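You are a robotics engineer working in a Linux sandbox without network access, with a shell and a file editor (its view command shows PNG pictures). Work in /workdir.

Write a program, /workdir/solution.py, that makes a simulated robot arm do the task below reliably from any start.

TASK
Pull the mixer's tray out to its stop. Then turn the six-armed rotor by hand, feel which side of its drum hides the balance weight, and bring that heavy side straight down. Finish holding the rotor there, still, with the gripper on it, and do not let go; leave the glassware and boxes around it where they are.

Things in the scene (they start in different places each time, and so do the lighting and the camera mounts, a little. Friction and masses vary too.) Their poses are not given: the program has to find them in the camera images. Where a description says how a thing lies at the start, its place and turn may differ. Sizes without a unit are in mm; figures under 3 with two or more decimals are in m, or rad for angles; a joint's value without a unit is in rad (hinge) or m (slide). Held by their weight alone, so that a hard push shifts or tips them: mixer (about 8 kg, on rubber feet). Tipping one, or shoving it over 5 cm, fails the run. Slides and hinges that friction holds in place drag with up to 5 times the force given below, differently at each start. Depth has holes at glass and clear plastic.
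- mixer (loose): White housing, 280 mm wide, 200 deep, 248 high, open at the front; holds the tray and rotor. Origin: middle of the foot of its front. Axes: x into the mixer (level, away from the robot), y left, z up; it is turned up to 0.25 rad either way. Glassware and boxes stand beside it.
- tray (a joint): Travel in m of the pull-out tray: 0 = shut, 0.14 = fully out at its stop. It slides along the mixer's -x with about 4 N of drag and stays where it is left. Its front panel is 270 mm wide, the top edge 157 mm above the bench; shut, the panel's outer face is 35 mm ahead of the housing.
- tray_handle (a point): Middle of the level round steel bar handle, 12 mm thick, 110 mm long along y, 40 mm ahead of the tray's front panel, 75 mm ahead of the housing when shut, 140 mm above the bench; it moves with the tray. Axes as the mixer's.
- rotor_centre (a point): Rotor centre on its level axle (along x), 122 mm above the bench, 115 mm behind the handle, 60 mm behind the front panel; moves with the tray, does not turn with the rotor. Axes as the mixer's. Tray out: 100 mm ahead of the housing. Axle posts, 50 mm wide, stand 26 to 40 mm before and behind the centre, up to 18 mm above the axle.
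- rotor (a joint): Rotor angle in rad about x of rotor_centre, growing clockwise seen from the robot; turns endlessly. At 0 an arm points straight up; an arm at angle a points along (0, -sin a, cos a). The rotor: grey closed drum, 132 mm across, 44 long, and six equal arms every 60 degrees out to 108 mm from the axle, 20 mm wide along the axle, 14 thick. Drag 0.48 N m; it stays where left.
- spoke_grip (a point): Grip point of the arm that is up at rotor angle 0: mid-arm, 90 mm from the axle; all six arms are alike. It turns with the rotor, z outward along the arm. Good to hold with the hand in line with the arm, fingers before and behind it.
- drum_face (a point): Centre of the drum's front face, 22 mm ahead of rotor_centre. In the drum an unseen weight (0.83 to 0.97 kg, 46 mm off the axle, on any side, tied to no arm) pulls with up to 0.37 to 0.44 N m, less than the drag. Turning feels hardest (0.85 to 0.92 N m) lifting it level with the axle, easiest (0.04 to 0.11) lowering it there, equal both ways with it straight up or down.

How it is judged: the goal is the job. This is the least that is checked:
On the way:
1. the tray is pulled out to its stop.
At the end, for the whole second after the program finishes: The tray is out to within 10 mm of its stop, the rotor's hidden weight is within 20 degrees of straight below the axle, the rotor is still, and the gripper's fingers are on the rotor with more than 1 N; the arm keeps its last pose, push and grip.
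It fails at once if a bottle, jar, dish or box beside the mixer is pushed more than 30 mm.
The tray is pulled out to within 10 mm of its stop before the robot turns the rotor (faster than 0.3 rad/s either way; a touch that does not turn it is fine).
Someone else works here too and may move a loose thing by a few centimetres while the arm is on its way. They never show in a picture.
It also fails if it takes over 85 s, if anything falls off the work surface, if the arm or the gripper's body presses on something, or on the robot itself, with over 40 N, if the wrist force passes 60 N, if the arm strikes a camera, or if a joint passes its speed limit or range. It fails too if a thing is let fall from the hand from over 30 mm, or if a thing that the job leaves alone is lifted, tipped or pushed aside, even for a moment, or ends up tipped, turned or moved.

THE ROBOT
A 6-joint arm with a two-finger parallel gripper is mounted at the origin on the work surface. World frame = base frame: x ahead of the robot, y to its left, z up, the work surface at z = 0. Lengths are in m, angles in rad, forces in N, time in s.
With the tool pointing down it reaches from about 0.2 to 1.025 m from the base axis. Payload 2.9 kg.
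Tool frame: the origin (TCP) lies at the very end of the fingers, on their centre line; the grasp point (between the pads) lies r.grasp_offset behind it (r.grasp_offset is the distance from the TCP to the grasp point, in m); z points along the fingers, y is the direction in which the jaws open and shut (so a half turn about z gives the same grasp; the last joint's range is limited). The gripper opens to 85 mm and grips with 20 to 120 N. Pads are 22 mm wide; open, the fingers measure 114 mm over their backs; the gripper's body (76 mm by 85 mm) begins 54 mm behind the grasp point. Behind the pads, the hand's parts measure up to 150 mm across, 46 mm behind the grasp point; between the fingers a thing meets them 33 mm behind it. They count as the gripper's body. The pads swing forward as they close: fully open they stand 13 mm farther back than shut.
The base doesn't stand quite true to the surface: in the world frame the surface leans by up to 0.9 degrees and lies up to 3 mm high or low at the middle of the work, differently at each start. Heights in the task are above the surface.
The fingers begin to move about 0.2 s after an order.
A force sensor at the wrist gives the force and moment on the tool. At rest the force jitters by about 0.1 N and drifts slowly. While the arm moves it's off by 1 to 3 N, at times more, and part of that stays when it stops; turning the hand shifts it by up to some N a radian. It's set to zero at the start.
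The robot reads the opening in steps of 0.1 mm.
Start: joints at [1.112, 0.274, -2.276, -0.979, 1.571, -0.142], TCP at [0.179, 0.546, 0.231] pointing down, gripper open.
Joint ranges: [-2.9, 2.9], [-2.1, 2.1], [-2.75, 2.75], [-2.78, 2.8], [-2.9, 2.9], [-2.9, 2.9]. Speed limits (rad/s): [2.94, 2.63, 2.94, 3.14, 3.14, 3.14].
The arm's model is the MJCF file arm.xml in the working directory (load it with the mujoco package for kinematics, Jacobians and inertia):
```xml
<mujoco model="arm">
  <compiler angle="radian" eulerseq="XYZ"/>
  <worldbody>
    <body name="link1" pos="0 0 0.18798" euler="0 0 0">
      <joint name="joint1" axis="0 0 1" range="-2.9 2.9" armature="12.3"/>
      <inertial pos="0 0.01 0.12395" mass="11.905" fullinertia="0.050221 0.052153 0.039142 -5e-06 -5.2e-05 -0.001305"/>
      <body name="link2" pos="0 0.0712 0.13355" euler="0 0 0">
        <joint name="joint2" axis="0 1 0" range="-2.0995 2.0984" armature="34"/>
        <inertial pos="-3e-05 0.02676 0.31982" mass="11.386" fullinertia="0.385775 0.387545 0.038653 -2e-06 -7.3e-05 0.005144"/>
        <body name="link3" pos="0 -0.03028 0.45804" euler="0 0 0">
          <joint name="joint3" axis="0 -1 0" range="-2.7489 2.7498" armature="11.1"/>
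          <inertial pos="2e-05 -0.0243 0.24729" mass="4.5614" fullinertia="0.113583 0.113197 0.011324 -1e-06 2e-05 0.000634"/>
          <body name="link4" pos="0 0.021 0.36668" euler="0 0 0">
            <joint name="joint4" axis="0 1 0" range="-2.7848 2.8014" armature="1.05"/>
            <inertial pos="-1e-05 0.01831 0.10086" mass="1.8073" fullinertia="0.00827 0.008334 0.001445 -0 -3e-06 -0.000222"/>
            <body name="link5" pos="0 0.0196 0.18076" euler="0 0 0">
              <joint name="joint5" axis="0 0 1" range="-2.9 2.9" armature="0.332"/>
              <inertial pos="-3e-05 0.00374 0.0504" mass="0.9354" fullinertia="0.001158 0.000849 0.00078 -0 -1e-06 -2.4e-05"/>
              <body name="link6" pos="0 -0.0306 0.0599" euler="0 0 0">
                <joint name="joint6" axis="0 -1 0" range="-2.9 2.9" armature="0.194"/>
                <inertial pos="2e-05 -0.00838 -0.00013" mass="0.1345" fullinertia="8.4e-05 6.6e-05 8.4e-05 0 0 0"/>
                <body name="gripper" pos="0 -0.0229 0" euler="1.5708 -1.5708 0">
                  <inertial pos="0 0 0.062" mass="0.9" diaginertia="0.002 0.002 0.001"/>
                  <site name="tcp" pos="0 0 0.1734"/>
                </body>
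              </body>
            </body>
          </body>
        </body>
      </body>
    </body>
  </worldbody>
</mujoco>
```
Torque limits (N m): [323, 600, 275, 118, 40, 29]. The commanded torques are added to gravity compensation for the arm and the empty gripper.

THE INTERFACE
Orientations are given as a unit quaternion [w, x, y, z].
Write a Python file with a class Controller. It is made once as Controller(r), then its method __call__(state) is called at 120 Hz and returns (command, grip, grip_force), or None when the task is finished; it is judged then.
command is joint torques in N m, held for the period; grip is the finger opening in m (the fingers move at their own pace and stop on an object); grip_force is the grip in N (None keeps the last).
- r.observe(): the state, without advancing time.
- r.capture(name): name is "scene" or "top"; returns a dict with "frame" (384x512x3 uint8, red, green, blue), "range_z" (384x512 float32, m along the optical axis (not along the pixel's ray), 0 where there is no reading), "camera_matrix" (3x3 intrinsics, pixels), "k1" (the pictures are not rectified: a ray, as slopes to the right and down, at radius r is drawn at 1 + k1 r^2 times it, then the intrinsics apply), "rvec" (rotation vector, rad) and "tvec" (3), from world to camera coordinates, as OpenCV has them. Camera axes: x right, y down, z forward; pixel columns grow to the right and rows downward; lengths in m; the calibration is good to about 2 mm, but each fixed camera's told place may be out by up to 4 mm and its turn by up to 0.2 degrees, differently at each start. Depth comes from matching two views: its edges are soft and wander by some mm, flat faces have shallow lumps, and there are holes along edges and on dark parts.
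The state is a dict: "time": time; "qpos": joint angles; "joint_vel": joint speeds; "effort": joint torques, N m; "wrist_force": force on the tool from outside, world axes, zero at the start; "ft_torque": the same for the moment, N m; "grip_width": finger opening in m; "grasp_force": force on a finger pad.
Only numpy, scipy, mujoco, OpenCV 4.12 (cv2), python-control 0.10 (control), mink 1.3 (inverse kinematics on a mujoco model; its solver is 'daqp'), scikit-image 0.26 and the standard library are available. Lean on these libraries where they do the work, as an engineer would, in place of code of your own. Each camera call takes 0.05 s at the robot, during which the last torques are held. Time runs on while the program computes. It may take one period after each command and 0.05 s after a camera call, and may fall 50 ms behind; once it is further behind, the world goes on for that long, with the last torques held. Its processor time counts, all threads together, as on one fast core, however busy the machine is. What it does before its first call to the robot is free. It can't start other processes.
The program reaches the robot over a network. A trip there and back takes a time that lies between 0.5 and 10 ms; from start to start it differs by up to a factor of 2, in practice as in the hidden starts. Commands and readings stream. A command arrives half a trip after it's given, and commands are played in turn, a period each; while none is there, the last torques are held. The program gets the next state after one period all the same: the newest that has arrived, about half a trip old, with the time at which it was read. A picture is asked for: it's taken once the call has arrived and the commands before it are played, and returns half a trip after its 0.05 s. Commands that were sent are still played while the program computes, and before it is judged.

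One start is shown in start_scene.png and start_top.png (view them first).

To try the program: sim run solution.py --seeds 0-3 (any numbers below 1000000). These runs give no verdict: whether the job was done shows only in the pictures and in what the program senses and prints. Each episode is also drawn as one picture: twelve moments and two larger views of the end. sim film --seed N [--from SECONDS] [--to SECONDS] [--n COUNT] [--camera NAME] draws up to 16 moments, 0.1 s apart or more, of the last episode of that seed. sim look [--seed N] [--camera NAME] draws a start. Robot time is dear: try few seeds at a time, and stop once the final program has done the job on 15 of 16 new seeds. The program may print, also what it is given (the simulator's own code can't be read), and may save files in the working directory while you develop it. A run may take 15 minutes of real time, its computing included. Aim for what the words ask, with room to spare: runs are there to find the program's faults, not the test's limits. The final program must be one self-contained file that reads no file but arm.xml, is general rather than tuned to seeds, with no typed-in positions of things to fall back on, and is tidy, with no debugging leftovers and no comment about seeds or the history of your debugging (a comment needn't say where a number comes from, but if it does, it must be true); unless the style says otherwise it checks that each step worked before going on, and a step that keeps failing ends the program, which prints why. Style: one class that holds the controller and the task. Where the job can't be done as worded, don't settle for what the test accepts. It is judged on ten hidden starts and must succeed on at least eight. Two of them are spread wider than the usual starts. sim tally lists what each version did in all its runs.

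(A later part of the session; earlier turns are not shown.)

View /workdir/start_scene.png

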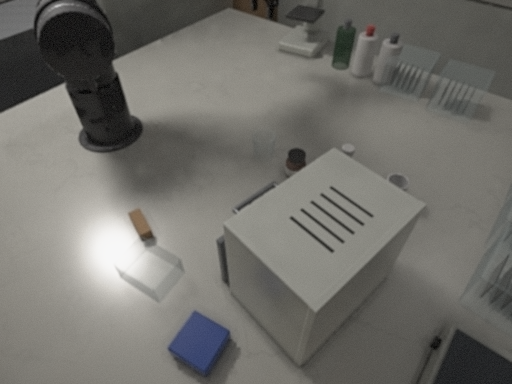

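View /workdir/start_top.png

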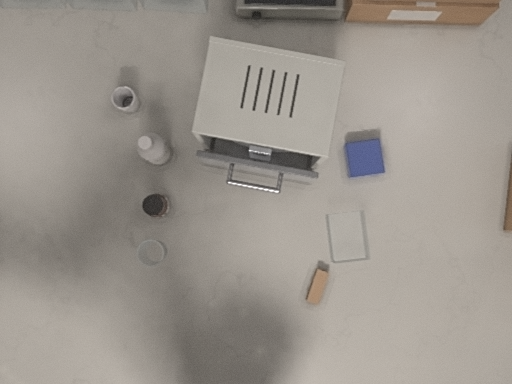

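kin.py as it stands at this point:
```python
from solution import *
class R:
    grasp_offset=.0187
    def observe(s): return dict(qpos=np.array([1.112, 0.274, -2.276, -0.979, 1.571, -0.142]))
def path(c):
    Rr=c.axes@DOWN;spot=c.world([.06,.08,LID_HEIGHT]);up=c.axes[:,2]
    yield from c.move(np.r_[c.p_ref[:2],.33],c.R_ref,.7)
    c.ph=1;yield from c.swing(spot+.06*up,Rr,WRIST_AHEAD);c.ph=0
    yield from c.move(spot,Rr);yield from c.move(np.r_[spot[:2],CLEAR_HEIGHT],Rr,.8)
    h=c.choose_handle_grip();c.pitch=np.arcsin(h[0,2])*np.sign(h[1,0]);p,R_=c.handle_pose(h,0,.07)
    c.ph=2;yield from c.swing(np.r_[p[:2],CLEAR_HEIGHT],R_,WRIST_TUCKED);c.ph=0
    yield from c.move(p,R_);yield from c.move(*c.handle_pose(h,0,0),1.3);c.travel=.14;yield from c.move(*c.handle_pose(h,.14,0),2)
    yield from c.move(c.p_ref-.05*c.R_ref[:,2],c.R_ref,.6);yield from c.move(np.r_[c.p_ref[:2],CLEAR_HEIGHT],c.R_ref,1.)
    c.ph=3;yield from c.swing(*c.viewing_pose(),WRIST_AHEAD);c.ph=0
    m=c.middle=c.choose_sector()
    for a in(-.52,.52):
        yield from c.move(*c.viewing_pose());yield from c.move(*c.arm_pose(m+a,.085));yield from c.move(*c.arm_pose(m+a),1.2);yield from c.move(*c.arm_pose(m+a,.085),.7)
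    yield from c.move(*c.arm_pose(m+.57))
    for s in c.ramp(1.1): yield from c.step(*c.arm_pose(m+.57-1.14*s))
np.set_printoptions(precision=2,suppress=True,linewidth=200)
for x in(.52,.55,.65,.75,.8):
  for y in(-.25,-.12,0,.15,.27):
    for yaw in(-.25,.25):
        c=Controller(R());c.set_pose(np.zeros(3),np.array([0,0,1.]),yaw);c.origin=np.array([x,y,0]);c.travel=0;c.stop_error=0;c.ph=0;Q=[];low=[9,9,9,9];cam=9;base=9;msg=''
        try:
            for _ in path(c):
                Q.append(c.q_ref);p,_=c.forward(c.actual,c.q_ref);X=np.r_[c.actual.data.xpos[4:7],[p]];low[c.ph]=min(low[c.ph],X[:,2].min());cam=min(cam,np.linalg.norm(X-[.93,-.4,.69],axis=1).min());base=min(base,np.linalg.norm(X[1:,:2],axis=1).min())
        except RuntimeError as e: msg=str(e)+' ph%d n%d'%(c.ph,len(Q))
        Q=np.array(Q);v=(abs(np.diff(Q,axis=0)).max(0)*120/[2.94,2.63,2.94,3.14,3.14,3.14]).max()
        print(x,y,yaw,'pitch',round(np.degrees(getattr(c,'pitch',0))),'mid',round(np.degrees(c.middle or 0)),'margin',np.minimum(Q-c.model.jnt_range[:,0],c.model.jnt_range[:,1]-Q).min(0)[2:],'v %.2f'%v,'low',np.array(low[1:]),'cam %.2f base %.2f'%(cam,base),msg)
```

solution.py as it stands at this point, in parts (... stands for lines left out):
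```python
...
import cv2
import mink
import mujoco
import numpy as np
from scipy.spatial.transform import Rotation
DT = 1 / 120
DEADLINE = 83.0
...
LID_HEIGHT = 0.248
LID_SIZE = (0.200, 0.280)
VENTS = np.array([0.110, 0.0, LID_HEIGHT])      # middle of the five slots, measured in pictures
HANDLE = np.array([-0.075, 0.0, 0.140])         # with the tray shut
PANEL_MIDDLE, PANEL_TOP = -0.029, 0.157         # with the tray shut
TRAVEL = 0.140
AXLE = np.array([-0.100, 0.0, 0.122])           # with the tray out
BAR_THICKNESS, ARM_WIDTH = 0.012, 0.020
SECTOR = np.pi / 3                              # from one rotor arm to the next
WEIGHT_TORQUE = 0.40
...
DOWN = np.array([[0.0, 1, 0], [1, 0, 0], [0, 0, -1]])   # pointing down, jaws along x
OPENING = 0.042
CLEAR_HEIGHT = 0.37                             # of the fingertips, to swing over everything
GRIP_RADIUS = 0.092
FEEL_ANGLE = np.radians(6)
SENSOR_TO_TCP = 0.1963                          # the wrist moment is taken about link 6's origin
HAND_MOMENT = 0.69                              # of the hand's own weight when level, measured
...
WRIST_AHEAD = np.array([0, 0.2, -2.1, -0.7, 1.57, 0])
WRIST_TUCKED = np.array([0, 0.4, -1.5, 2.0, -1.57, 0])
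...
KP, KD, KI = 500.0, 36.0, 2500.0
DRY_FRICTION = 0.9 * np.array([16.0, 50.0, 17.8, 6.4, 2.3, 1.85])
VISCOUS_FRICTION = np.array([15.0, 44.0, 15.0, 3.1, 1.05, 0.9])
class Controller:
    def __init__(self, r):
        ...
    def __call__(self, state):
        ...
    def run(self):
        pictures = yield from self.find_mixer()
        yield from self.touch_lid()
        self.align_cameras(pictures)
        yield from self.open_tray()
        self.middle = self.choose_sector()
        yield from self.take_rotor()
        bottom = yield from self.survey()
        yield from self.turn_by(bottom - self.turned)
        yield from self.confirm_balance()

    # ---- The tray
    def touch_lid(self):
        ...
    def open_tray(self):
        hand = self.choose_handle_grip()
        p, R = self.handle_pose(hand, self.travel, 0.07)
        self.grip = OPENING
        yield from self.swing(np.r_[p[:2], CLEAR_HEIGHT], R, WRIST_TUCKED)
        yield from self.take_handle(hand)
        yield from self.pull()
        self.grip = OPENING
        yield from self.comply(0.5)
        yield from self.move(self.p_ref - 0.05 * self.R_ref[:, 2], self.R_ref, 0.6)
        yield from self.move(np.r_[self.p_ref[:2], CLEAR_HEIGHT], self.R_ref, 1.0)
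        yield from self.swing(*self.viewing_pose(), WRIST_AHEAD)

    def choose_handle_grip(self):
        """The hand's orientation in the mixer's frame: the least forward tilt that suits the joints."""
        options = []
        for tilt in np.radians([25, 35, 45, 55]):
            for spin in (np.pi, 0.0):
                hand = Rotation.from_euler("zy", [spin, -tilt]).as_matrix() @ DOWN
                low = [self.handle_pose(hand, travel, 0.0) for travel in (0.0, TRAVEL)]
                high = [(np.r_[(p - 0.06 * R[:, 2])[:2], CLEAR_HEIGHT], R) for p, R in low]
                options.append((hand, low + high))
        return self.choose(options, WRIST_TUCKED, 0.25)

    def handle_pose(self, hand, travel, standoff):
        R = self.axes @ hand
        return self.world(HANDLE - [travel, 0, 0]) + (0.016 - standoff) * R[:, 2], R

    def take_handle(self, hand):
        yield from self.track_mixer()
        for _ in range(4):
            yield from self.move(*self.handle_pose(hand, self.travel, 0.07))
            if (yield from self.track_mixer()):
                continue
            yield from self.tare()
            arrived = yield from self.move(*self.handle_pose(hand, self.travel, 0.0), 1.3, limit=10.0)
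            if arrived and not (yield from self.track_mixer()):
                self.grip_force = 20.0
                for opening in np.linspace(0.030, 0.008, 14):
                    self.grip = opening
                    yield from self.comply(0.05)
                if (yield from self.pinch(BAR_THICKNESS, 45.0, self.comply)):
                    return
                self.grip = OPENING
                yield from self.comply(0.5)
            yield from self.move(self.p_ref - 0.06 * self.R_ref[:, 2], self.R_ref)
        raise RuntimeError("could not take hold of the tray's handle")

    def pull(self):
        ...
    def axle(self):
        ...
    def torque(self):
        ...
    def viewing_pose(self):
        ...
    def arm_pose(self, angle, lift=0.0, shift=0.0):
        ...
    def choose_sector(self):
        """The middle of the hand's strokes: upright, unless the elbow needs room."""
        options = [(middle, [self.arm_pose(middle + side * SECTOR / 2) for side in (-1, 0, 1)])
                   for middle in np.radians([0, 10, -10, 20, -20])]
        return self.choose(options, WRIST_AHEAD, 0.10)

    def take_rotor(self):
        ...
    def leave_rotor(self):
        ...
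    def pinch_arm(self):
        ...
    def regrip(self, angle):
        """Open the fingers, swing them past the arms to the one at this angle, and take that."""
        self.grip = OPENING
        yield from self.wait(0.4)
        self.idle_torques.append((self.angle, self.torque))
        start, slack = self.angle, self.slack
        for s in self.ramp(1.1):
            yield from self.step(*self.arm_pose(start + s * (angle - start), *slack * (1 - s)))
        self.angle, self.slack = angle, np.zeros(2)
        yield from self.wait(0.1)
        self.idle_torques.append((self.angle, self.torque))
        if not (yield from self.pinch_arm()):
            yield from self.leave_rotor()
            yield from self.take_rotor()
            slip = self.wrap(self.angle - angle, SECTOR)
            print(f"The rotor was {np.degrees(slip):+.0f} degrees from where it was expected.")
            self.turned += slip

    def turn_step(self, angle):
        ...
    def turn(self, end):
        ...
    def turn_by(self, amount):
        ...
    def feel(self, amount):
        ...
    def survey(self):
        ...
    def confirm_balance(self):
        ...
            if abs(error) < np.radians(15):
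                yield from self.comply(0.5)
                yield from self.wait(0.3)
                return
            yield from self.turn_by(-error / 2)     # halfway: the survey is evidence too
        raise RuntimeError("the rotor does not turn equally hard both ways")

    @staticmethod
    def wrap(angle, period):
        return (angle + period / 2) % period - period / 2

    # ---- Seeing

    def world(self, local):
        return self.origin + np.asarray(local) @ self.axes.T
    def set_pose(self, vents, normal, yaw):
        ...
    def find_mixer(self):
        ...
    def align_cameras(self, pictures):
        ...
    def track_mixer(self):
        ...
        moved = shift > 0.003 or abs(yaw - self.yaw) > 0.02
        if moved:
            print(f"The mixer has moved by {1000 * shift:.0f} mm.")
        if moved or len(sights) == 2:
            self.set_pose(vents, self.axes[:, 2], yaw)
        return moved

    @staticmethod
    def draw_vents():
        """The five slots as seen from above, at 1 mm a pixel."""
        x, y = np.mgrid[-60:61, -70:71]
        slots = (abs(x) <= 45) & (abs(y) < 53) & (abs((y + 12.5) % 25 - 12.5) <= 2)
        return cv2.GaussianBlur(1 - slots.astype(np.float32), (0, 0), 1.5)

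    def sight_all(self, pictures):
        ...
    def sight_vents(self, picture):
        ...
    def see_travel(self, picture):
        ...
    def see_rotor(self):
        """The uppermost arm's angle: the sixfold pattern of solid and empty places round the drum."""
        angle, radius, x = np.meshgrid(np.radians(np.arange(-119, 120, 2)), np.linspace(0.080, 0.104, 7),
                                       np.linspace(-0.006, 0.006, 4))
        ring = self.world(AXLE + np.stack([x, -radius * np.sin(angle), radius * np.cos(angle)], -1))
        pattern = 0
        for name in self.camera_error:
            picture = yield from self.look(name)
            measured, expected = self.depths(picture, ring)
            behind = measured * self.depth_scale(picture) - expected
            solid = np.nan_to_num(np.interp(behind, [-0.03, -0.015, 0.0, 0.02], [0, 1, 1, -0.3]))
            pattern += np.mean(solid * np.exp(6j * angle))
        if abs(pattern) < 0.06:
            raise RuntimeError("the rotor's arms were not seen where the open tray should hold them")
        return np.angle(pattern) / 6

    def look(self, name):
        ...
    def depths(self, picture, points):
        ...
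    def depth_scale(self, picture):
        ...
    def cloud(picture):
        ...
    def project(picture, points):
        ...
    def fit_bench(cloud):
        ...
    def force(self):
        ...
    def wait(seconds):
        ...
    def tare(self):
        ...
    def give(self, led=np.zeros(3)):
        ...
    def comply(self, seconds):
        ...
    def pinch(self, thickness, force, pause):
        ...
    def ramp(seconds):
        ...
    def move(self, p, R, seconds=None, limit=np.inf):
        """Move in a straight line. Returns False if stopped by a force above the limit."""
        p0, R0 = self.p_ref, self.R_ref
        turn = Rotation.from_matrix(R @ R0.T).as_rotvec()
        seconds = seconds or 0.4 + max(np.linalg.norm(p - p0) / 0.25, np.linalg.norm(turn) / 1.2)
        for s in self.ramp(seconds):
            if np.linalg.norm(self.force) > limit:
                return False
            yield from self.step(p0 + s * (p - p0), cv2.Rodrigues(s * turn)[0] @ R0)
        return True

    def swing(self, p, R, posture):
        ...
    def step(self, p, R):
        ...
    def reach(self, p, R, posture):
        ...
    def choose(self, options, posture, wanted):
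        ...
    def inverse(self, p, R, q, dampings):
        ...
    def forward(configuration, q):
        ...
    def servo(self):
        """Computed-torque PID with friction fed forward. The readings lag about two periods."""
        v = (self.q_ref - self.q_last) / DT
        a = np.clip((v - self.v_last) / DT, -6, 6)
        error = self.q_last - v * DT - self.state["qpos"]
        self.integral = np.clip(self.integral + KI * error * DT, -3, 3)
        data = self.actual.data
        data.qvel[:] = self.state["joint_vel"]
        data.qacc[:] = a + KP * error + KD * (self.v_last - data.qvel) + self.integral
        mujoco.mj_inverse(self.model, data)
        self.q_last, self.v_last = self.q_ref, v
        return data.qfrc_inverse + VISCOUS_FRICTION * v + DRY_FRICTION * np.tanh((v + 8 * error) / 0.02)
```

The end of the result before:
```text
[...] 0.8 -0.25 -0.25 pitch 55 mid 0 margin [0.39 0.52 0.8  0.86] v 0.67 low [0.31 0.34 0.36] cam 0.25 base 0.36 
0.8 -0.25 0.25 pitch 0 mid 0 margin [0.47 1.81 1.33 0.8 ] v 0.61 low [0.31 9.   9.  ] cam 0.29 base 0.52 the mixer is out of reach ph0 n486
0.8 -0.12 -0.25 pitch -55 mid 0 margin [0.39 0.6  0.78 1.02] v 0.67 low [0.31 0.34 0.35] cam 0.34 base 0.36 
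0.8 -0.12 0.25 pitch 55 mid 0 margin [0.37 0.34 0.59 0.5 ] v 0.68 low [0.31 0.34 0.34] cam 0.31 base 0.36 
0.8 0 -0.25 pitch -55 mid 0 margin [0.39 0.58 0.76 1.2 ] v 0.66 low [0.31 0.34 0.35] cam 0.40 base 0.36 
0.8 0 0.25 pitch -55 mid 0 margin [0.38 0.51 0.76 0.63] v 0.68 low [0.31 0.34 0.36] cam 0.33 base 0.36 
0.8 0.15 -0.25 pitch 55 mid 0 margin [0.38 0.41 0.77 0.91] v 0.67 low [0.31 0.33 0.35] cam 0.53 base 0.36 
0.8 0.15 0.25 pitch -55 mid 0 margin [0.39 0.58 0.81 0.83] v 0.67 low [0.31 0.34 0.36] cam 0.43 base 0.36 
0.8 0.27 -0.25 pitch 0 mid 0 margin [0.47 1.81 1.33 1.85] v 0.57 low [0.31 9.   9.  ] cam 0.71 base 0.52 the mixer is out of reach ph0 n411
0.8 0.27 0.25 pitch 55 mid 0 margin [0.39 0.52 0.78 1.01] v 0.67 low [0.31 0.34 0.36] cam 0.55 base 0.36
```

```bash
cd /workdir; python - <<'E'
s=open('solution.py').read()
def rep(a,b,n=1):
    global s
    assert s.count(a)==n,(a,s.count(a))
    s=s.replace(a,b)
rep("""        p, R = self.handle_pose(hand, self.travel, 0.07)
        self.grip = OPENING
        yield from self.swing(np.r_[p[:2], CLEAR_HEIGHT], R, WRIST_TUCKED)""","""        self.grip = OPENING
        yield from self.swing(*self.above_handle(hand, self.travel), WRIST_TUCKED)""")
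rep("yield from self.move(np.r_[self.p_ref[:2], CLEAR_HEIGHT], self.R_ref, 1.0)","yield from self.move(*self.above_handle(hand, TRAVEL))")
rep("""                low = [self.handle_pose(hand, travel, 0.0) for travel in (0.0, TRAVEL)]
                high = [(np.r_[(p - 0.06 * R[:, 2])[:2], CLEAR_HEIGHT], R) for p, R in low]
                options.append((hand, low + high))""","""                poses = [self.above_handle(hand, 0.0), self.handle_pose(hand, 0.0, 0.0),
                         self.handle_pose(hand, TRAVEL, 0.0), self.above_handle(hand, TRAVEL)]
                options.append((hand, poses))""")
rep("    def take_handle",'''    def above_handle(self, hand, travel):
        """Where the wrist changes branch: high, with the hand heading away from the base."""
        x, y, _ = self.handle_pose(hand, travel, 0.07)[0]
        return np.array([x, y, CLEAR_HEIGHT]), Rotation.from_euler("z", np.arctan2(y, x)).as_matrix() @ hand

    def take_handle''')
rep("WRIST_AHEAD, 0.10)","WRIST_AHEAD, 0.06)")
rep("np.linalg.norm(turn) / 1.2)","np.linalg.norm(turn) / 0.6)")
open('solution.py','w').write(s)
k=open('kin.py').read()
k=k.replace("c.swing(np.r_[p[:2],CLEAR_HEIGHT],R_,WRIST_TUCKED)","c.swing(*c.above_handle(h,0),WRIST_TUCKED)").replace("c.move(np.r_[c.p_ref[:2],CLEAR_HEIGHT],c.R_ref,1.)","c.move(*c.above_handle(h,.14))")
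open('kin.py','w').write(k)
E
python kin.py
```

```text
0.52 -0.25 -0.25 pitch -35 mid 0 margin [0.12 0.41 0.87 0.53] v 0.67 low [0.31 0.34 0.35] cam 0.41 base 0.23 
0.52 -0.25 0.25 pitch 35 mid 10 margin [0.02 0.38 0.72 0.06] v 1.16 low [0.31 0.34 0.34] cam 0.46 base 0.31 
0.52 -0.12 -0.25 pitch -25 mid 0 margin [0.08 0.26 0.84 0.7 ] v 0.67 low [0.31 0.33 0.35] cam 0.46 base 0.21 
0.52 -0.12 0.25 pitch 35 mid 20 margin [0.01 0.44 0.72 0.09] v 0.93 low [0.31 0.34 0.35] cam 0.51 base 0.22 the path leaves the arm's reach ph0 n3279
0.52 0 -0.25 pitch -25 mid 10 margin [0.01 0.27 0.65 0.74] v 0.67 low [0.31 0.33 0.35] cam 0.53 base 0.21 
0.52 0 0.25 pitch -25 mid 0 margin [0.26 0.27 0.96 0.37] v 0.67 low [0.31 0.33 0.35] cam 0.49 base 0.21 the mixer is out of reach ph0 n1907
0.52 0.15 -0.25 pitch -35 mid -20 margin [0.02 0.43 1.12 1.02] v 0.79 low [0.31 0.34 0.35] cam 0.58 base 0.24 
0.52 0.15 0.25 pitch -25 mid 0 margin [0.1  0.25 0.83 0.72] v 0.67 low [0.31 0.33 0.35] cam 0.58 base 0.22 
0.52 0.27 -0.25 pitch -35 mid -20 margin [0.13 0.36 1.15 1.11] v 0.90 low [0.31 0.34 0.35] cam 0.65 base 0.32 
0.52 0.27 0.25 pitch -35 mid 0 margin [0.16 0.4  0.78 0.99] v 0.67 low [0.31 0.34 0.35] cam 0.64 base 0.24 
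0.55 -0.25 -0.25 pitch -35 mid 0 margin [0.2  0.38 0.88 0.58] v 0.67 low [0.31 0.34 0.35] cam 0.39 base 0.25 
0.55 -0.25 0.25 pitch 35 mid 0 margin [0.01 0.35 0.72 0.11] v 1.22 low [0.31 0.34 0.35] cam 0.43 base 0.33 
0.55 -0.12 -0.25 pitch -35 mid 0 margin [0.15 0.43 0.83 0.75] v 0.67 low [0.31 0.34 0.35] cam 0.47 base 0.20 
0.55 -0.12 0.25 pitch 35 mid 20 margin [0.07 0.41 0.73 0.11] v 0.90 low [0.31 0.34 0.35] cam 0.48 base 0.25 
0.55 0 -0.25 pitch -35 mid 0 margin [0.07 0.43 0.78 0.95] v 0.67 low [0.31 0.34 0.35] cam 0.52 base 0.20 
0.55 0 0.25 pitch -35 mid 20 margin [0.06 0.43 0.78 0.22] v 0.79 low [0.31 0.34 0.35] cam 0.52 base 0.20 
0.55 0.15 -0.25 pitch -35 mid -20 margin [0.1  0.4  1.12 1.05] v 0.78 low [0.31 0.34 0.35] cam 0.56 base 0.26 
0.55 0.15 0.25 pitch -35 mid 0 margin [0.17 0.42 0.83 0.73] v 0.67 low [0.31 0.34 0.35] cam 0.56 base 0.21 
0.55 0.27 -0.25 pitch -35 mid -10 margin [0.11 0.33 0.98 1.12] v 0.89 low [0.31 0.34 0.35] cam 0.64 base 0.34 
0.55 0.27 0.25 pitch -35 mid 0 margin [0.24 0.37 0.78 0.99] v 0.67 low [0.31 0.34 0.35] cam 0.63 base 0.26 
0.65 -0.25 -0.25 pitch -45 mid 0 margin [0.37 0.5  0.84 0.71] v 0.67 low [0.31 0.34 0.35] cam 0.32 base 0.31 
0.65 -0.25 0.25 pitch 45 mid 0 margin [0.22 0.46 0.57 0.25] v 0.98 low [0.31 0.34 0.35] cam 0.36 base 0.36 
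0.65 -0.12 -0.25 pitch -35 mid 0 margin [0.38 0.3  0.8  0.88] v 0.67 low [0.31 0.34 0.34] cam 0.41 base 0.30 
0.65 -0.12 0.25 pitch -35 mid 0 margin [0.23 0.28 0.79 0.32] v 0.80 low [0.31 0.34 0.35] cam 0.38 base 0.34 
0.65 0 -0.25 pitch -35 mid 0 margin [0.31 0.31 0.77 1.09] v 0.67 low [0.31 0.34 0.34] cam 0.44 base 0.30 
0.65 0 0.25 pitch -35 mid 0 margin [0.28 0.31 0.9  0.54] v 0.67 low [0.31 0.34 0.34] cam 0.44 base 0.30 
0.65 0.15 -0.25 pitch -35 mid 0 margin [0.24 0.26 0.76 1.12] v 0.67 low [0.31 0.34 0.35] cam 0.51 base 0.35 
0.65 0.15 0.25 pitch -35 mid 0 margin [0.38 0.29 0.82 0.78] v 0.67 low [0.31 0.34 0.34] cam 0.50 base 0.31 
0.65 0.27 -0.25 pitch -45 mid 0 margin [0.25 0.45 0.8  1.17] v 0.78 low [0.31 0.34 0.35] cam 0.59 base 0.36 
0.65 0.27 0.25 pitch -45 mid 0 margin [0.38 0.49 0.78 1.  ] v 0.67 low [0.31 0.34 0.35] cam 0.58 base 0.32 
0.75 -0.25 -0.25 pitch -55 mid 0 margin [0.39 0.63 0.81 0.81] v 0.67 low [0.31 0.34 0.35] cam 0.27 base 0.36 
0.75 -0.25 0.25 pitch 55 mid 0 margin [0.34 0.59 0.45 0.33] v 0.86 low [0.31 0.34 0.36] cam 0.31 base 0.36 
0.75 -0.12 -0.25 pitch -45 mid 0 margin [0.39 0.39 0.78 0.98] v 0.67 low [0.31 0.34 0.35] cam 0.36 base 0.36 
0.75 -0.12 0.25 pitch -45 mid 0 margin [0.35 0.36 0.7  0.46] v 0.70 low [0.31 0.34 0.35] cam 0.35 base 0.36 
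0.75 0 -0.25 pitch -45 mid 0 margin [0.38 0.4  0.76 1.16] v 0.67 low [0.31 0.34 0.35] cam 0.38 base 0.36 
0.75 0 0.25 pitch -45 mid 0 margin [0.37 0.4  0.84 0.61] v 0.67 low [0.31 0.34 0.35] cam 0.38 base 0.36 
0.75 0.15 -0.25 pitch -55 mid 0 margin [0.36 0.66 0.77 1.2 ] v 0.67 low [0.31 0.34 0.35] cam 0.47 base 0.36 
0.75 0.15 0.25 pitch -45 mid 0 margin [0.39 0.37 0.81 0.82] v 0.67 low [0.31 0.34 0.35] cam 0.46 base 0.36 
0.75 0.27 -0.25 pitch 55 mid 0 margin [0.36 0.58 0.8  0.67] v 0.71 low [0.31 0.34 0.36] cam 0.56 base 0.36 
0.75 0.27 0.25 pitch -55 mid 0 margin [0.39 0.62 0.78 1.01] v 0.67 low [0.31 0.34 0.35] cam 0.54 base 0.36 
0.8 -0.25 -0.25 pitch -55 mid 0 margin [0.39 0.53 0.8  0.86] v 0.67 low [0.31 0.34 0.36] cam 0.25 base 0.36 
0.8 -0.25 0.25 pitch 55 mid 0 margin [0.37 0.39 0.48 0.37] v 0.82 low [0.31 0.34 0.36] cam 0.28 base 0.36 
0.8 -0.12 -0.25 pitch -55 mid 0 margin [0.39 0.6  0.78 1.02] v 0.67 low [0.31 0.34 0.35] cam 0.33 base 0.36 
0.8 -0.12 0.25 pitch -55 mid 0 margin [0.37 0.58 0.59 0.5 ] v 0.67 low [0.31 0.34 0.36] cam 0.33 base 0.36 
0.8 0 -0.25 pitch -55 mid 0 margin [0.39 0.61 0.76 1.2 ] v 0.67 low [0.31 0.34 0.35] cam 0.36 base 0.36 
0.8 0 0.25 pitch -55 mid 0 margin [0.38 0.61 0.76 0.63] v 0.67 low [0.31 0.34 0.35] cam 0.35 base 0.36 
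0.8 0.15 -0.25 pitch -55 mid 0 margin [0.38 0.56 0.77 1.21] v 0.67 low [0.31 0.34 0.36] cam 0.45 base 0.36 
0.8 0.15 0.25 pitch -55 mid 0 margin [0.39 0.59 0.81 0.83] v 0.67 low [0.31 0.34 0.35] cam 0.44 base 0.36 
0.8 0.27 -0.25 pitch 55 mid 0 margin [0.38 0.45 0.79 0.73] v 0.69 low [0.31 0.34 0.36] cam 0.55 base 0.36 
0.8 0.27 0.25 pitch 55 mid 0 margin [0.39 0.52 0.78 1.01] v 0.67 low [0.31 0.34 0.36] cam 0.53 base 0.36
```

```bash
cd /workdir; python - <<'E'
s=open('solution.py').read()
a="        for s in self.ramp(1.1):\n"
assert a in s
s=s.replace(a,"""        q, _ = self.inverse(*self.arm_pose(angle), self.q_ref, [1e-3] * 6)
        for s in self.ramp(max(1.1, np.abs(q - self.q_ref).max())):
""")
open('solution.py','w').write(s)
k=open('kin.py').read()
k=k.replace("    for s in c.ramp(1.1):","    q,_=c.inverse(*c.arm_pose(m-.57),c.q_ref,[1e-3]*6);c.T=max(1.1,abs(q-c.q_ref).max())\n    for s in c.ramp(c.T):").replace("'v %.2f'%v","'v %.2f T %.2f'%(v,getattr(c,'T',0))").replace("(.52,.55,.65,.75,.8)","(.52,.55,.65)").replace("(-.25,-.12,0,.15,.27)","(-.25,-.12,.27)")
open('kin.py','w').write(k)
E
python kin.py | cut -c1-95
sed -i 's/FAKE=True/FAKE=False/' devtail.py
cat solution.py devtail.py > devA.py; cat >> devA.py <<'E'
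Controller.choose_sector=lambda s: np.radians(20 if s.origin[1]<0 else -20)
E
cat solution.py devtail.py > devB.py; cat >> devB.py <<'E'
_f=Controller.feel
def feel(s,a):
    out=yield from _f(s,a)
    s.n=getattr(s,'n',0)+1
    return out
_t2=Controller.regrip
def regrip(s,a):
    if getattr(s,'n',0)==2:
        t=s.turned; yield from s.turn(s.angle-np.radians(17)); s.turned=t
    yield from _t2(s,a)
Controller.feel=feel;Controller.regrip=regrip;Controller.run=_Base.run
E
cat solution.py devtail.py > devC.py; cat >> devC.py <<'E'
def run(s):
    yield from s.find_mixer()
    s.travel=0;s.stop_error=0
    yield from s.move(np.r_[s.p_ref[:2],.37],s.R_ref,.8)
    def rep(n):
        yield from s.wait(.4);print(n,s.state['qpos'].round(2),'err',np.abs(s.q_ref-s.state['qpos']).max().round(4),s.force_raw.round(1))
    for o,yaw,m in(((.55,0,0),-.25,0),((.55,-.03,0),.25,.17)):
        s.set_pose(np.zeros(3),np.array([0,0,1.]),yaw);s.origin=np.array(o)
        yield from s.swing(*s.viewing_pose(),WRIST_AHEAD)
        yield from s.move(*s.arm_pose(m))
        for a in(-.52,-.26,.26,.52):
            yield from s.move(*s.arm_pose(m+a));yield from rep('rotor')
        yield from s.move(*s.viewing_pose())
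    s.origin=np.array([.53,0,0.02]);h=s.choose_handle_grip()
    yield from s.swing(*s.above_handle(h,.14),WRIST_TUCKED);yield from rep('above')
    yield from s.move(*s.handle_pose(h,.14,.05));yield from rep('out')
Controller.run=run
E
sim run devA.py --seeds 10; sim run devA.py --seeds 12; sim run devB.py --seeds 11; sim run devC.py --seeds 9
```

```text
0.52 -0.25 -0.25 pitch -35 mid 0 margin [0.12 0.41 0.87 0.53] v 0.67 T 1.10 low [0.31 0.34 0.35
0.52 -0.25 0.25 pitch 35 mid 10 margin [0.02 0.38 0.72 0.06] v 0.69 T 2.12 low [0.31 0.34 0.34]
0.52 -0.12 -0.25 pitch -25 mid 0 margin [0.08 0.26 0.84 0.7 ] v 0.67 T 1.10 low [0.31 0.33 0.35
0.52 -0.12 0.25 pitch 35 mid 20 margin [0.01 0.44 0.72 0.09] v 0.68 T 1.72 low [0.31 0.34 0.35]
0.52 0.27 -0.25 pitch -35 mid -20 margin [0.13 0.36 1.15 1.11] v 0.67 T 1.72 low [0.31 0.34 0.3
0.52 0.27 0.25 pitch -35 mid 0 margin [0.16 0.4  0.78 0.99] v 0.67 T 1.10 low [0.31 0.34 0.35] 
0.55 -0.25 -0.25 pitch -35 mid 0 margin [0.2  0.38 0.88 0.58] v 0.67 T 1.10 low [0.31 0.34 0.35
0.55 -0.25 0.25 pitch 35 mid 0 margin [0.01 0.35 0.72 0.11] v 0.76 T 2.15 low [0.31 0.34 0.35] 
0.55 -0.12 -0.25 pitch -35 mid 0 margin [0.15 0.43 0.83 0.75] v 0.67 T 1.10 low [0.31 0.34 0.35
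0.55 -0.12 0.25 pitch 35 mid 20 margin [0.07 0.41 0.73 0.11] v 0.68 T 1.69 low [0.31 0.34 0.35]
0.55 0.27 -0.25 pitch -35 mid -10 margin [0.11 0.33 0.98 1.12] v 0.67 T 1.70 low [0.31 0.34 0.3
0.55 0.27 0.25 pitch -35 mid 0 margin [0.24 0.37 0.78 0.99] v 0.67 T 1.10 low [0.31 0.34 0.35] 
0.65 -0.25 -0.25 pitch -45 mid 0 margin [0.37 0.5  0.84 0.71] v 0.67 T 1.10 low [0.31 0.34 0.35
0.65 -0.25 0.25 pitch 45 mid 0 margin [0.22 0.46 0.57 0.25] v 0.69 T 1.80 low [0.31 0.34 0.35] 
0.65 -0.12 -0.25 pitch -35 mid 0 margin [0.38 0.3  0.8  0.88] v 0.67 T 1.10 low [0.31 0.34 0.34
0.65 -0.12 0.25 pitch -35 mid 0 margin [0.23 0.28 0.79 0.32] v 0.67 T 1.47 low [0.31 0.34 0.35]
0.65 0.27 -0.25 pitch -45 mid 0 margin [0.25 0.45 0.8  1.17] v 0.67 T 1.47 low [0.31 0.34 0.35]
0.65 0.27 0.25 pitch -45 mid 0 margin [0.38 0.49 0.78 1.  ] v 0.67 T 1.10 low [0.31 0.34 0.35] 
seed 10: ran (72.37 s, 0.13 s of it while the program computed)
  peaks (forces smoothed over 0.04 s; joint_speed as a share of its limit): {'wrist_N': 19.78, 'joint_speed': 0.67}
  printed:
    Tray at its stop after 133 mm, drag 11.2 N.
    Weight felt as 0.44 N m on a drag of 0.94 N m, scatter 0.031 N m.
    Rocking puts the weight -1 degrees from straight down.
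    done at 68.075 hand 20.8 turned 162 stop err -0.0012
    slip 0.3 travel seen 0.1353
    data/run_23817_7506.pkl origin [ 0.692 -0.097  0.   ] yaw -0.177 travel 0.0071
seed 10 drawn, picture: /workdir/pics/film_24_10.png
1 run
seed 12: ran (72.38 s, 0.36 s of it while the program computed)
  peaks (forces smoothed over 0.04 s; joint_speed as a share of its limit): {'wrist_N': 22.13, 'joint_speed': 0.67}
  printed:
    Tray at its stop after 135 mm, drag 12.4 N.
    Weight felt as 0.36 N m on a drag of 0.62 N m, scatter 0.010 N m.
    Rocking puts the weight +9 degrees from straight down.
    done at 67.8167 hand -36.5 turned 159 stop err -0.0027
    slip 0.6 travel seen 0.1357
    data/run_23988_5805.pkl origin [0.666 0.065 0.001] yaw -0.162 travel 0.0075
seed 12 drawn, picture: /workdir/pics/film_25_12.png
1 run
seed 11: ran (65.77 s, 1.4 s of it while the program computed)
  peaks (forces smoothed over 0.04 s; joint_speed as a share of its limit): {'wrist_N': 18.61, 'joint_speed': 0.67}
  printed:
    Tray at its stop after 138 mm, drag 9.9 N.
    The rotor was -17 degrees from where it was expected.
    Weight felt as 0.42 N m on a drag of 1.01 N m, scatter 0.056 N m.
    Rocking puts the weight +5 degrees from straight down.
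    data/run_24172_2845.pkl origin [ 0.556 -0.073 -0.002] yaw -0.234 travel 0.0
seed 11 drawn, picture: /workdir/pics/film_26_11.png
1 run
seed 9: ran (26.83 s)
  peaks (forces smoothed over 0.04 s; joint_speed as a share of its limit): {'wrist_N': 2.08, 'joint_speed': 0.67}
  printed:
    rotor [ 0.17  0.25 -2.42 -0.87  1.1  -1.09] err 0.0008 [ 0.1 -0.1 -0.1]
    rotor [ 0.04  0.21 -2.54 -1.1   1.32 -1.27] err 0.0008 [-0.1  0.1 -0.5]
    rotor [-0.3   0.21 -2.67 -1.3   1.83 -1.62] err 0.0011 [-0.2 -0.2 -0.3]
    rotor [-0.47  0.22 -2.68 -1.21  2.08 -1.82] err 0.0008 [-0.3 -0.1 -0.3]
    rotor [-0.09  0.41 -2.73 -1.68  1.24 -1.93] err 0.001 [ 0.  -0.4 -0.2]
    rotor [-0.25  0.24 -2.65 -1.37  1.49 -2.07] err 0.0008 [ 0.   0.3 -0.2]
    rotor [-0.51  0.17 -2.39 -0.68  1.88 -2.37] err 0.0009 [-0.   0.1  0.2]
    rotor [-0.59  0.25 -2.21 -0.34  2.01 -2.54] err 0.0008 [-0.1  0.1 -0.4]
    above [-0.59  0.14 -1.72  2.45 -1.74 -1.94] err 0.0023 [-0.6 -0.3 -0.6]
    out [-0.72  0.46 -1.95  2.04 -1.93 -2.5 ] err 0.0011 [-1.  -0.1 -0.4]
    data/run_24234_3298.pkl origin [0.53 0.   0.02] yaw 0.25 travel 0
seed 9 drawn, picture: /workdir/pics/film_27_9.png
1 run
```

```bash
cd /workdir; python - <<'E'
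s=open('solution.py').read()
def rep(a,b,n=1):
    global s
    assert s.count(a)==n,(a,s.count(a))
    s=s.replace(a,b)
rep("max(1.1, np.abs(q - self.q_ref).max())","max(1.1, np.abs(q - self.q_ref).max() / 1.15)")
rep("""        yield from self.confirm_balance()
""","""        yield from self.confirm_balance()
        yield from self.settle()
""")
rep("""                yield from self.comply(0.5)
                yield from self.wait(0.3)
                return
""","""                return
""")
rep("""    @staticmethod
    def wrap(""",'''    def settle(self):
        """Take the strain off the rotor and keep hold of it."""
        yield from self.comply(0.5)
        yield from self.wait(0.3)
        if self.state["grasp_force"] < 10.0 or abs(self.state["grip_width"] - ARM_WIDTH) > 0.005:
            raise RuntimeError("the fingers are no longer on the rotor")
        print(f"Holding the rotor, heavy side down, with {self.state['grasp_force']:.0f} N.")

    @staticmethod
    def wrap(''')
rep("with friction fed forward. The readings lag about two periods.","with friction fed forward; the reference is delayed like the readings.")
rep('''"""The uppermost arm's angle: the sixfold pattern of solid and empty places round the drum."""''','''"""The uppermost arm's angle, from the sixfold pattern of solid and empty places round the drum."""''')
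open('solution.py','w').write(s)
E
awk 'length>120' solution.py; sim run solution.py --seeds 100-103
```

```text
seed 100: ran (66.34 s, 0.06 s of it while the program computed)
  peaks (forces smoothed over 0.04 s; joint_speed as a share of its limit): {'wrist_N': 20.4, 'joint_speed': 0.67}
  printed:
    Tray at its stop after 127 mm, drag 12.8 N.
    Weight felt as 0.42 N m on a drag of 1.04 N m, scatter 0.027 N m.
    Rocking puts the weight -2 degrees from straight down.
    Holding the rotor, heavy side down, with 60 N.
seed 101: ran (65.93 s)
  peaks (forces smoothed over 0.04 s; joint_speed as a share of its limit): {'wrist_N': 21.14, 'joint_speed': 0.67}
  printed:
    Tray at its stop after 137 mm, drag 12.0 N.
    Weight felt as 0.39 N m on a drag of 1.02 N m, scatter 0.022 N m.
    Rocking puts the weight +5 degrees from straight down.
    Holding the rotor, heavy side down, with 61 N.
seed 102: ran (66.1 s, 0.05 s of it while the program computed)
  peaks (forces smoothed over 0.04 s; joint_speed as a share of its limit): {'wrist_N': 17.86, 'joint_speed': 0.67}
  printed:
    Tray at its stop after 130 mm, drag 5.5 N.
    Weight felt as 0.39 N m on a drag of 0.72 N m, scatter 0.018 N m.
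    Rocking puts the weight -5 degrees from straight down.
    Holding the rotor, heavy side down, with 63 N.
seed 103: ran (67.2 s, 0.05 s of it while the program computed)
  peaks (forces smoothed over 0.04 s; joint_speed as a share of its limit): {'wrist_N': 19.77, 'joint_speed': 0.7}
  printed:
    Tray at its stop after 128 mm, drag 12.2 N.
    Weight felt as 0.44 N m on a drag of 1.10 N m, scatter 0.032 N m.
    Rocking puts the weight +9 degrees from straight down.
    Holding the rotor, heavy side down, with 60 N.
seed 100 drawn, picture: /workdir/pics/film_31_100.png
seed 101 drawn, picture: /workdir/pics/film_31_101.png
seed 102 drawn, picture: /workdir/pics/film_31_102.png
seed 103 drawn, picture: /workdir/pics/film_31_103.png
4 run
```

View /workdir/pics/film_31_103.png

```bash
cd /workdir; sim run solution.py --seeds 104-109
```

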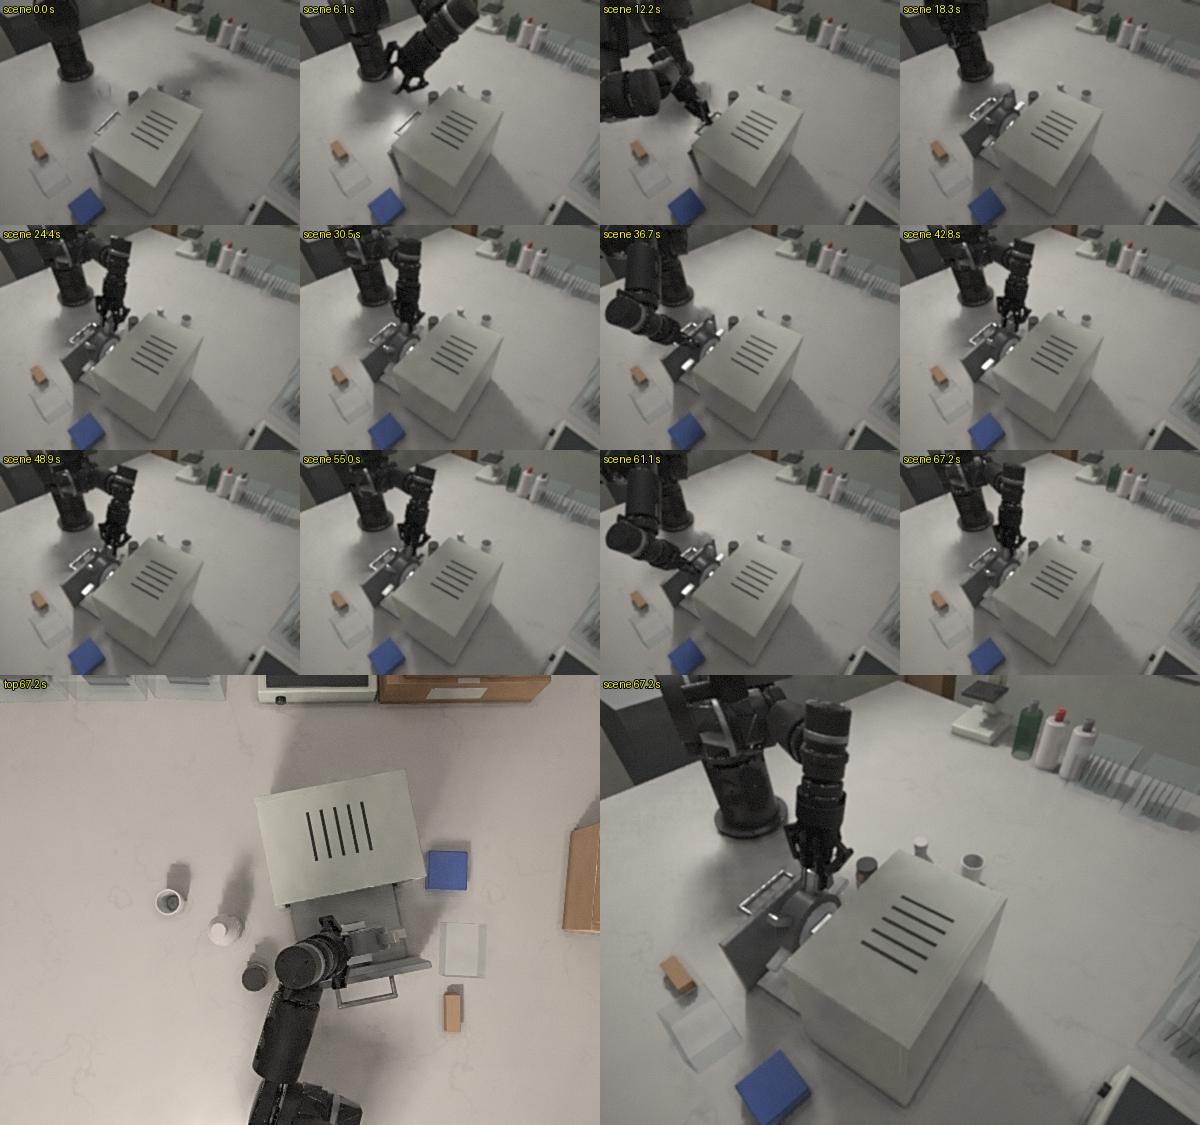

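```text
seed 104: ran (65.83 s, 0.17 s of it while the program computed)
  peaks (forces smoothed over 0.04 s; joint_speed as a share of its limit): {'wrist_N': 21.23, 'joint_speed': 0.67}
  printed:
    Tray at its stop after 135 mm, drag 12.4 N.
    Weight felt as 0.41 N m on a drag of 1.00 N m, scatter 0.026 N m.
    Rocking puts the weight -2 degrees from straight down.
    Holding the rotor, heavy side down, with 62 N.
seed 105: ran (66.82 s, 0.48 s of it while the program computed)
  peaks (forces smoothed over 0.04 s; joint_speed as a share of its limit): {'wrist_N': 19.24, 'joint_speed': 0.67}
  printed:
    Tray at its stop after 137 mm, drag 7.8 N.
    Weight felt as 0.41 N m on a drag of 1.11 N m, scatter 0.010 N m.
    Rocking puts the weight -4 degrees from straight down.
    Holding the rotor, heavy side down, with 61 N.
seed 106: ran (66.98 s, 0.41 s of it while the program computed)
  peaks (forces smoothed over 0.04 s; joint_speed as a share of its limit): {'wrist_N': 24.87, 'joint_speed': 0.67}
  printed:
    Tray at its stop after 126 mm, drag 12.1 N.
    Weight felt as 0.42 N m on a drag of 0.96 N m, scatter 0.026 N m.
    Rocking puts the weight +5 degrees from straight down.
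    Holding the rotor, heavy side down, with 62 N.
seed 107: ran (69.75 s, 0.3 s of it while the program computed)
  peaks (forces smoothed over 0.04 s; joint_speed as a share of its limit): {'wrist_N': 21.18, 'joint_speed': 0.67}
  printed:
    Tray at its stop after 134 mm, drag 12.6 N.
    Weight felt as 0.45 N m on a drag of 1.12 N m, scatter 0.024 N m.
    Rocking puts the weight +3 degrees from straight down.
    Holding the rotor, heavy side down, with 59 N.
seed 108: ran (69.55 s, 0.05 s of it while the program computed)
  peaks (forces smoothed over 0.04 s; joint_speed as a share of its limit): {'wrist_N': 25.45, 'joint_speed': 0.67}
  printed:
    Tray at its stop after 139 mm, drag 9.5 N.
    Weight felt as 0.42 N m on a drag of 0.97 N m, scatter 0.022 N m.
    Rocking puts the weight -5 degrees from straight down.
    Holding the rotor, heavy side down, with 64 N.
seed 109: ran (65.67 s)
  peaks (forces smoothed over 0.04 s; joint_speed as a share of its limit): {'wrist_N': 17.79, 'joint_speed': 0.67}
  printed:
    Tray at its stop after 131 mm, drag 8.2 N.
    Weight felt as 0.39 N m on a drag of 0.57 N m, scatter 0.035 N m.
    Rocking puts the weight +4 degrees from straight down.
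    Holding the rotor, heavy side down, with 59 N.
seed 104 drawn, picture: /workdir/pics/film_37_104.png
seed 105 drawn, picture: /workdir/pics/film_37_105.png
seed 106 drawn, picture: /workdir/pics/film_37_106.png
seed 107 drawn, picture: /workdir/pics/film_37_107.png
seed 108 drawn, picture: /workdir/pics/film_37_108.png
seed 109 drawn, picture: /workdir/pics/film_37_109.png
6 run
```

```bash
cd /workdir; sim run solution.py --seeds 110-115; sim tally | tail -30; python - <<'E'
import cv2,glob,numpy as np
ims=[]
for s in range(100,116):
    im=cv2.imread(glob.glob(f'pics/film_*_{s}.png')[0]);a=im[:225,:300];b=cv2.resize(im[675:,600:],(300,225),interpolation=cv2.INTER_AREA)
    cv2.putText(b,str(s),(250,20),0,.6,(0,255,255));ims.append(np.hstack([a,b]))
cv2.imwrite('pics/ends.png',np.vstack([np.hstack(ims[i:i+3]+[0*ims[0]]*(3-len(ims[i:i+3]))) for i in range(0,16,3)]))
E
```

View /workdir/pics/ends.png

```text
seed 110: ran (61.15 s, 0.23 s of it while the program computed)
  peaks (forces smoothed over 0.04 s; joint_speed as a share of its limit): {'wrist_N': 26.68, 'joint_speed': 0.67}
  printed:
    Tray at its stop after 136 mm, drag 9.5 N.
    Weight felt as 0.40 N m on a drag of 1.08 N m, scatter 0.017 N m.
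    Rocking puts the weight +1 degrees from straight down.
    Holding the rotor, heavy side down, with 62 N.
seed 111: ran (67.08 s, 0.07 s of it while the program computed)
  peaks (forces smoothed over 0.04 s; joint_speed as a share of its limit): {'wrist_N': 21.43, 'joint_speed': 0.67}
  printed:
    Tray at its stop after 131 mm, drag 12.2 N.
    Weight felt as 0.43 N m on a drag of 0.93 N m, scatter 0.017 N m.
    Rocking puts the weight -0 degrees from straight down.
    Holding the rotor, heavy side down, with 61 N.
seed 112: ran (66.19 s, 0.07 s of it while the program computed)
  peaks (forces smoothed over 0.04 s; joint_speed as a share of its limit): {'wrist_N': 18.72, 'joint_speed': 0.67}
  printed:
    Tray at its stop after 140 mm, drag 10.8 N.
    Weight felt as 0.38 N m on a drag of 0.64 N m, scatter 0.013 N m.
    Rocking puts the weight -4 degrees from straight down.
    Holding the rotor, heavy side down, with 59 N.
seed 113: ran (69.16 s, 0.16 s of it while the program computed)
  peaks (forces smoothed over 0.04 s; joint_speed as a share of its limit): {'wrist_N': 20.66, 'joint_speed': 0.67}
  printed:
    Tray at its stop after 135 mm, drag 12.3 N.
    Weight felt as 0.37 N m on a drag of 1.10 N m, scatter 0.011 N m.
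    Rocking puts the weight +1 degrees from straight down.
    Holding the rotor, heavy side down, with 60 N.
seed 114: ran (69.07 s)
  peaks (forces smoothed over 0.04 s; joint_speed as a share of its limit): {'wrist_N': 21.89, 'joint_speed': 0.67}
  printed:
    Tray at its stop after 132 mm, drag 12.7 N.
    Weight felt as 0.38 N m on a drag of 1.13 N m, scatter 0.013 N m.
    Rocking puts the weight -2 degrees from straight down.
    Holding the rotor, heavy side down, with 61 N.
seed 115: ran (69.81 s, 0.06 s of it while the program computed)
  peaks (forces smoothed over 0.04 s; joint_speed as a share of its limit): {'wrist_N': 21.44, 'joint_speed': 0.67}
  printed:
    Tray at its stop after 141 mm, drag 12.0 N.
    Weight felt as 0.39 N m on a drag of 1.07 N m, scatter 0.022 N m.
    Rocking puts the weight +3 degrees from straight down.
    Holding the rotor, heavy side down, with 61 N.
seed 110 drawn, picture: /workdir/pics/film_43_110.png
seed 111 drawn, picture: /workdir/pics/film_43_111.png
seed 112 drawn, picture: /workdir/pics/film_43_112.png
seed 113 drawn, picture: /workdir/pics/film_43_113.png
seed 114 drawn, picture: /workdir/pics/film_43_114.png
seed 115 drawn, picture: /workdir/pics/film_43_115.png
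6 run
version 1, grab.py: 4 runs, on seeds 0-3; peak wrist force 0 N, highest fall 0 mm, largest shift of a thing to be left alone 0 mm
version 2, grab.py: 8 runs, on seeds 4-11; peak wrist force 0 N, highest fall 0 mm, largest shift of a thing to be left alone 0 mm
version 3, dev.py: 1 runs, on seeds 9; peak wrist force 28 N, highest fall 0 mm, largest shift of a thing to be left alone 0 mm
version 4, dev.py: 2 runs, on seeds 10-11; peak wrist force 24 N, highest fall 0 mm, largest shift of a thing to be left alone 0 mm
version 5, dev.py: 4 runs, on seeds 11-14; peak wrist force 22 N, highest fall 0 mm, largest shift of a thing to be left alone 0 mm
version 6, dev.py: 4 runs, on seeds 15-18; peak wrist force 29 N, highest fall 0 mm, largest shift of a thing to be left alone 0 mm
version 7, devA.py: 2 runs, on seeds 10,12; peak wrist force 22 N, highest fall 0 mm, largest shift of a thing to be left alone 0 mm
version 8, devB.py: 1 runs, on seeds 11; peak wrist force 19 N, highest fall 0 mm, largest shift of a thing to be left alone 0 mm
version 9, devC.py: 1 runs, on seeds 9; peak wrist force 2 N, highest fall 0 mm, largest shift of a thing to be left alone 0 mm
version 10, solution.py as it stands: 16 runs, on seeds 100-115; peak wrist force 27 N, highest fall 0 mm, largest shift of a thing to be left alone 0 mm
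```

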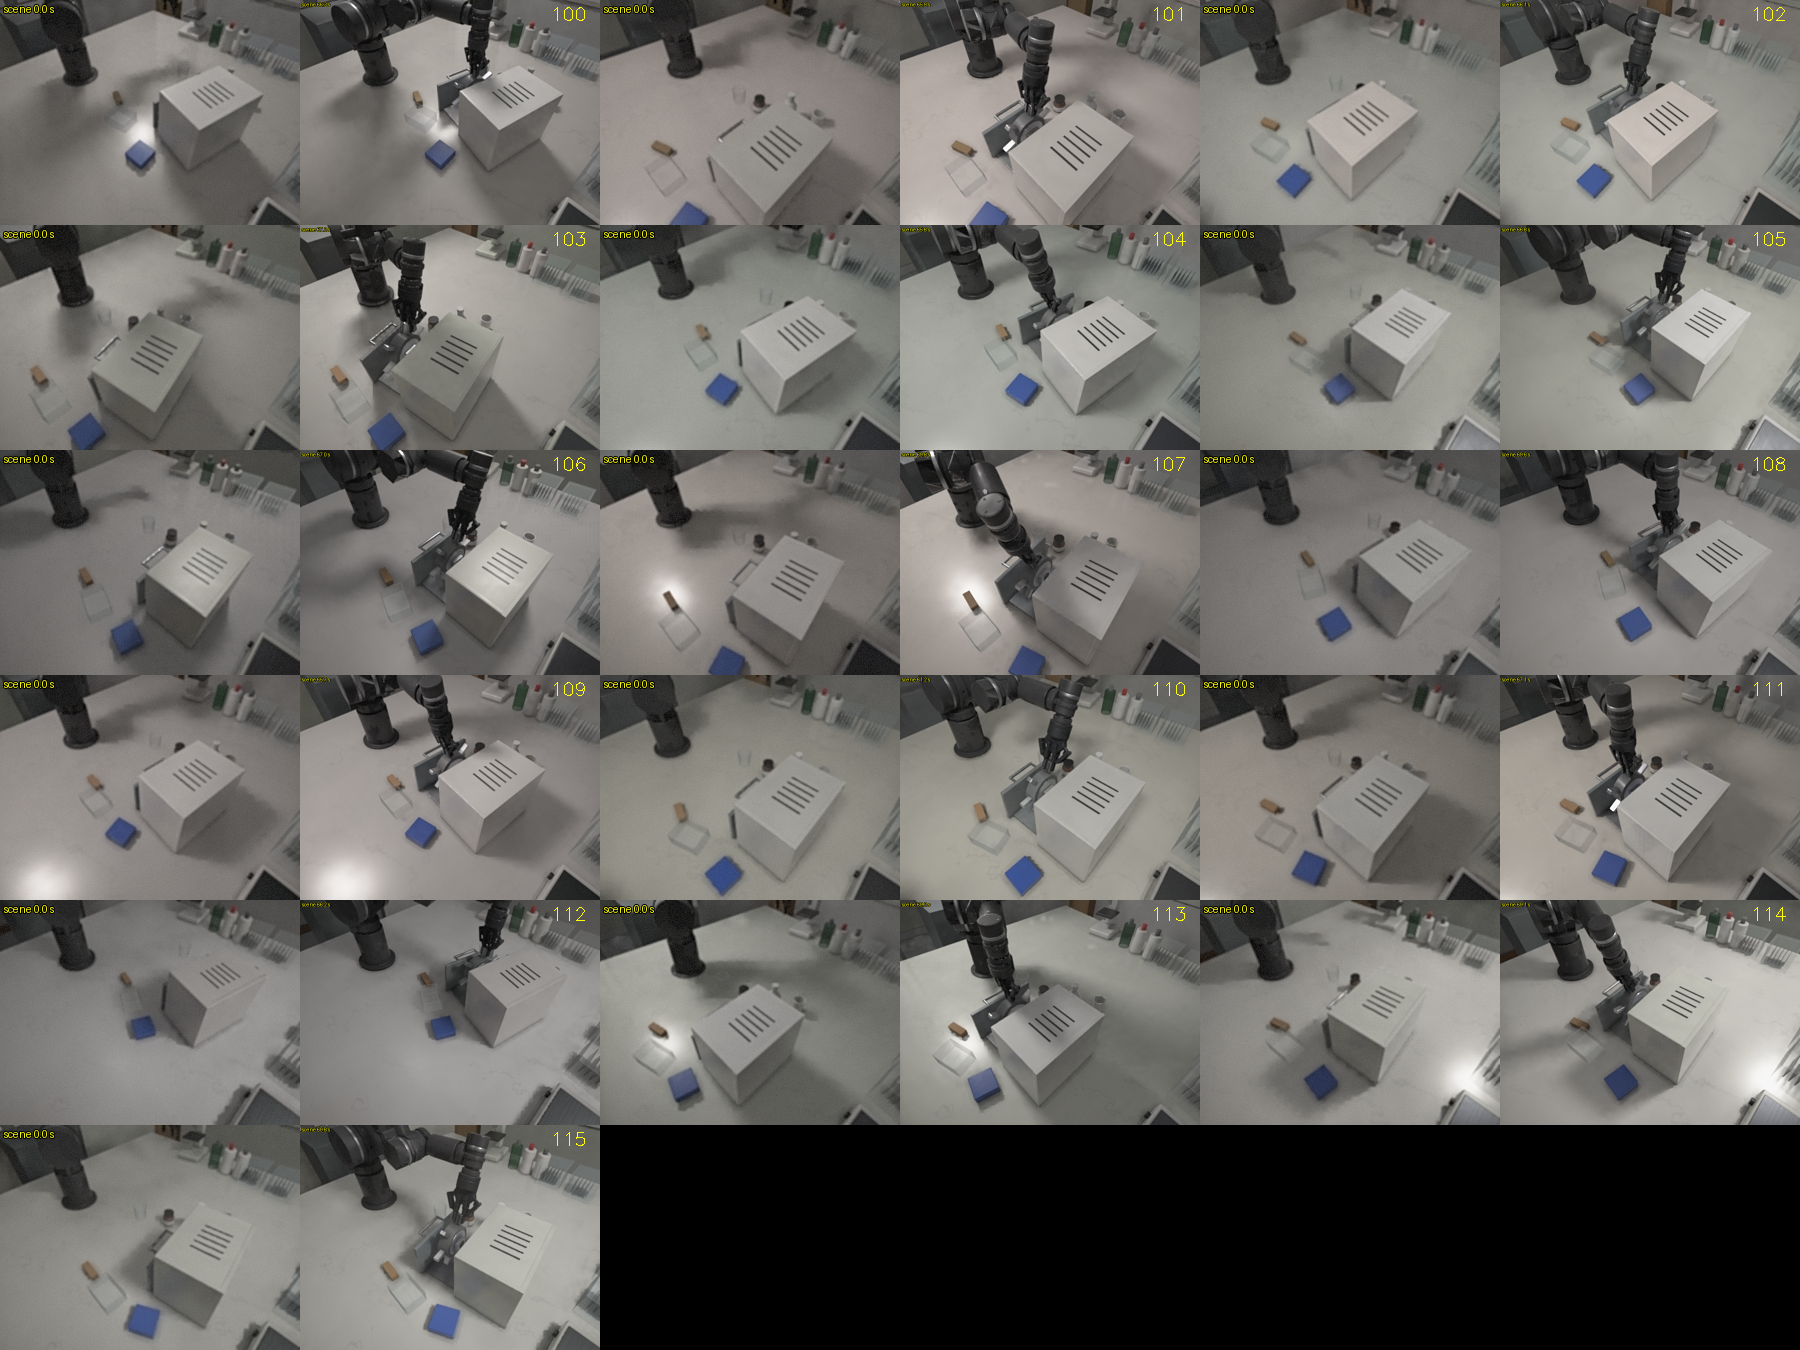

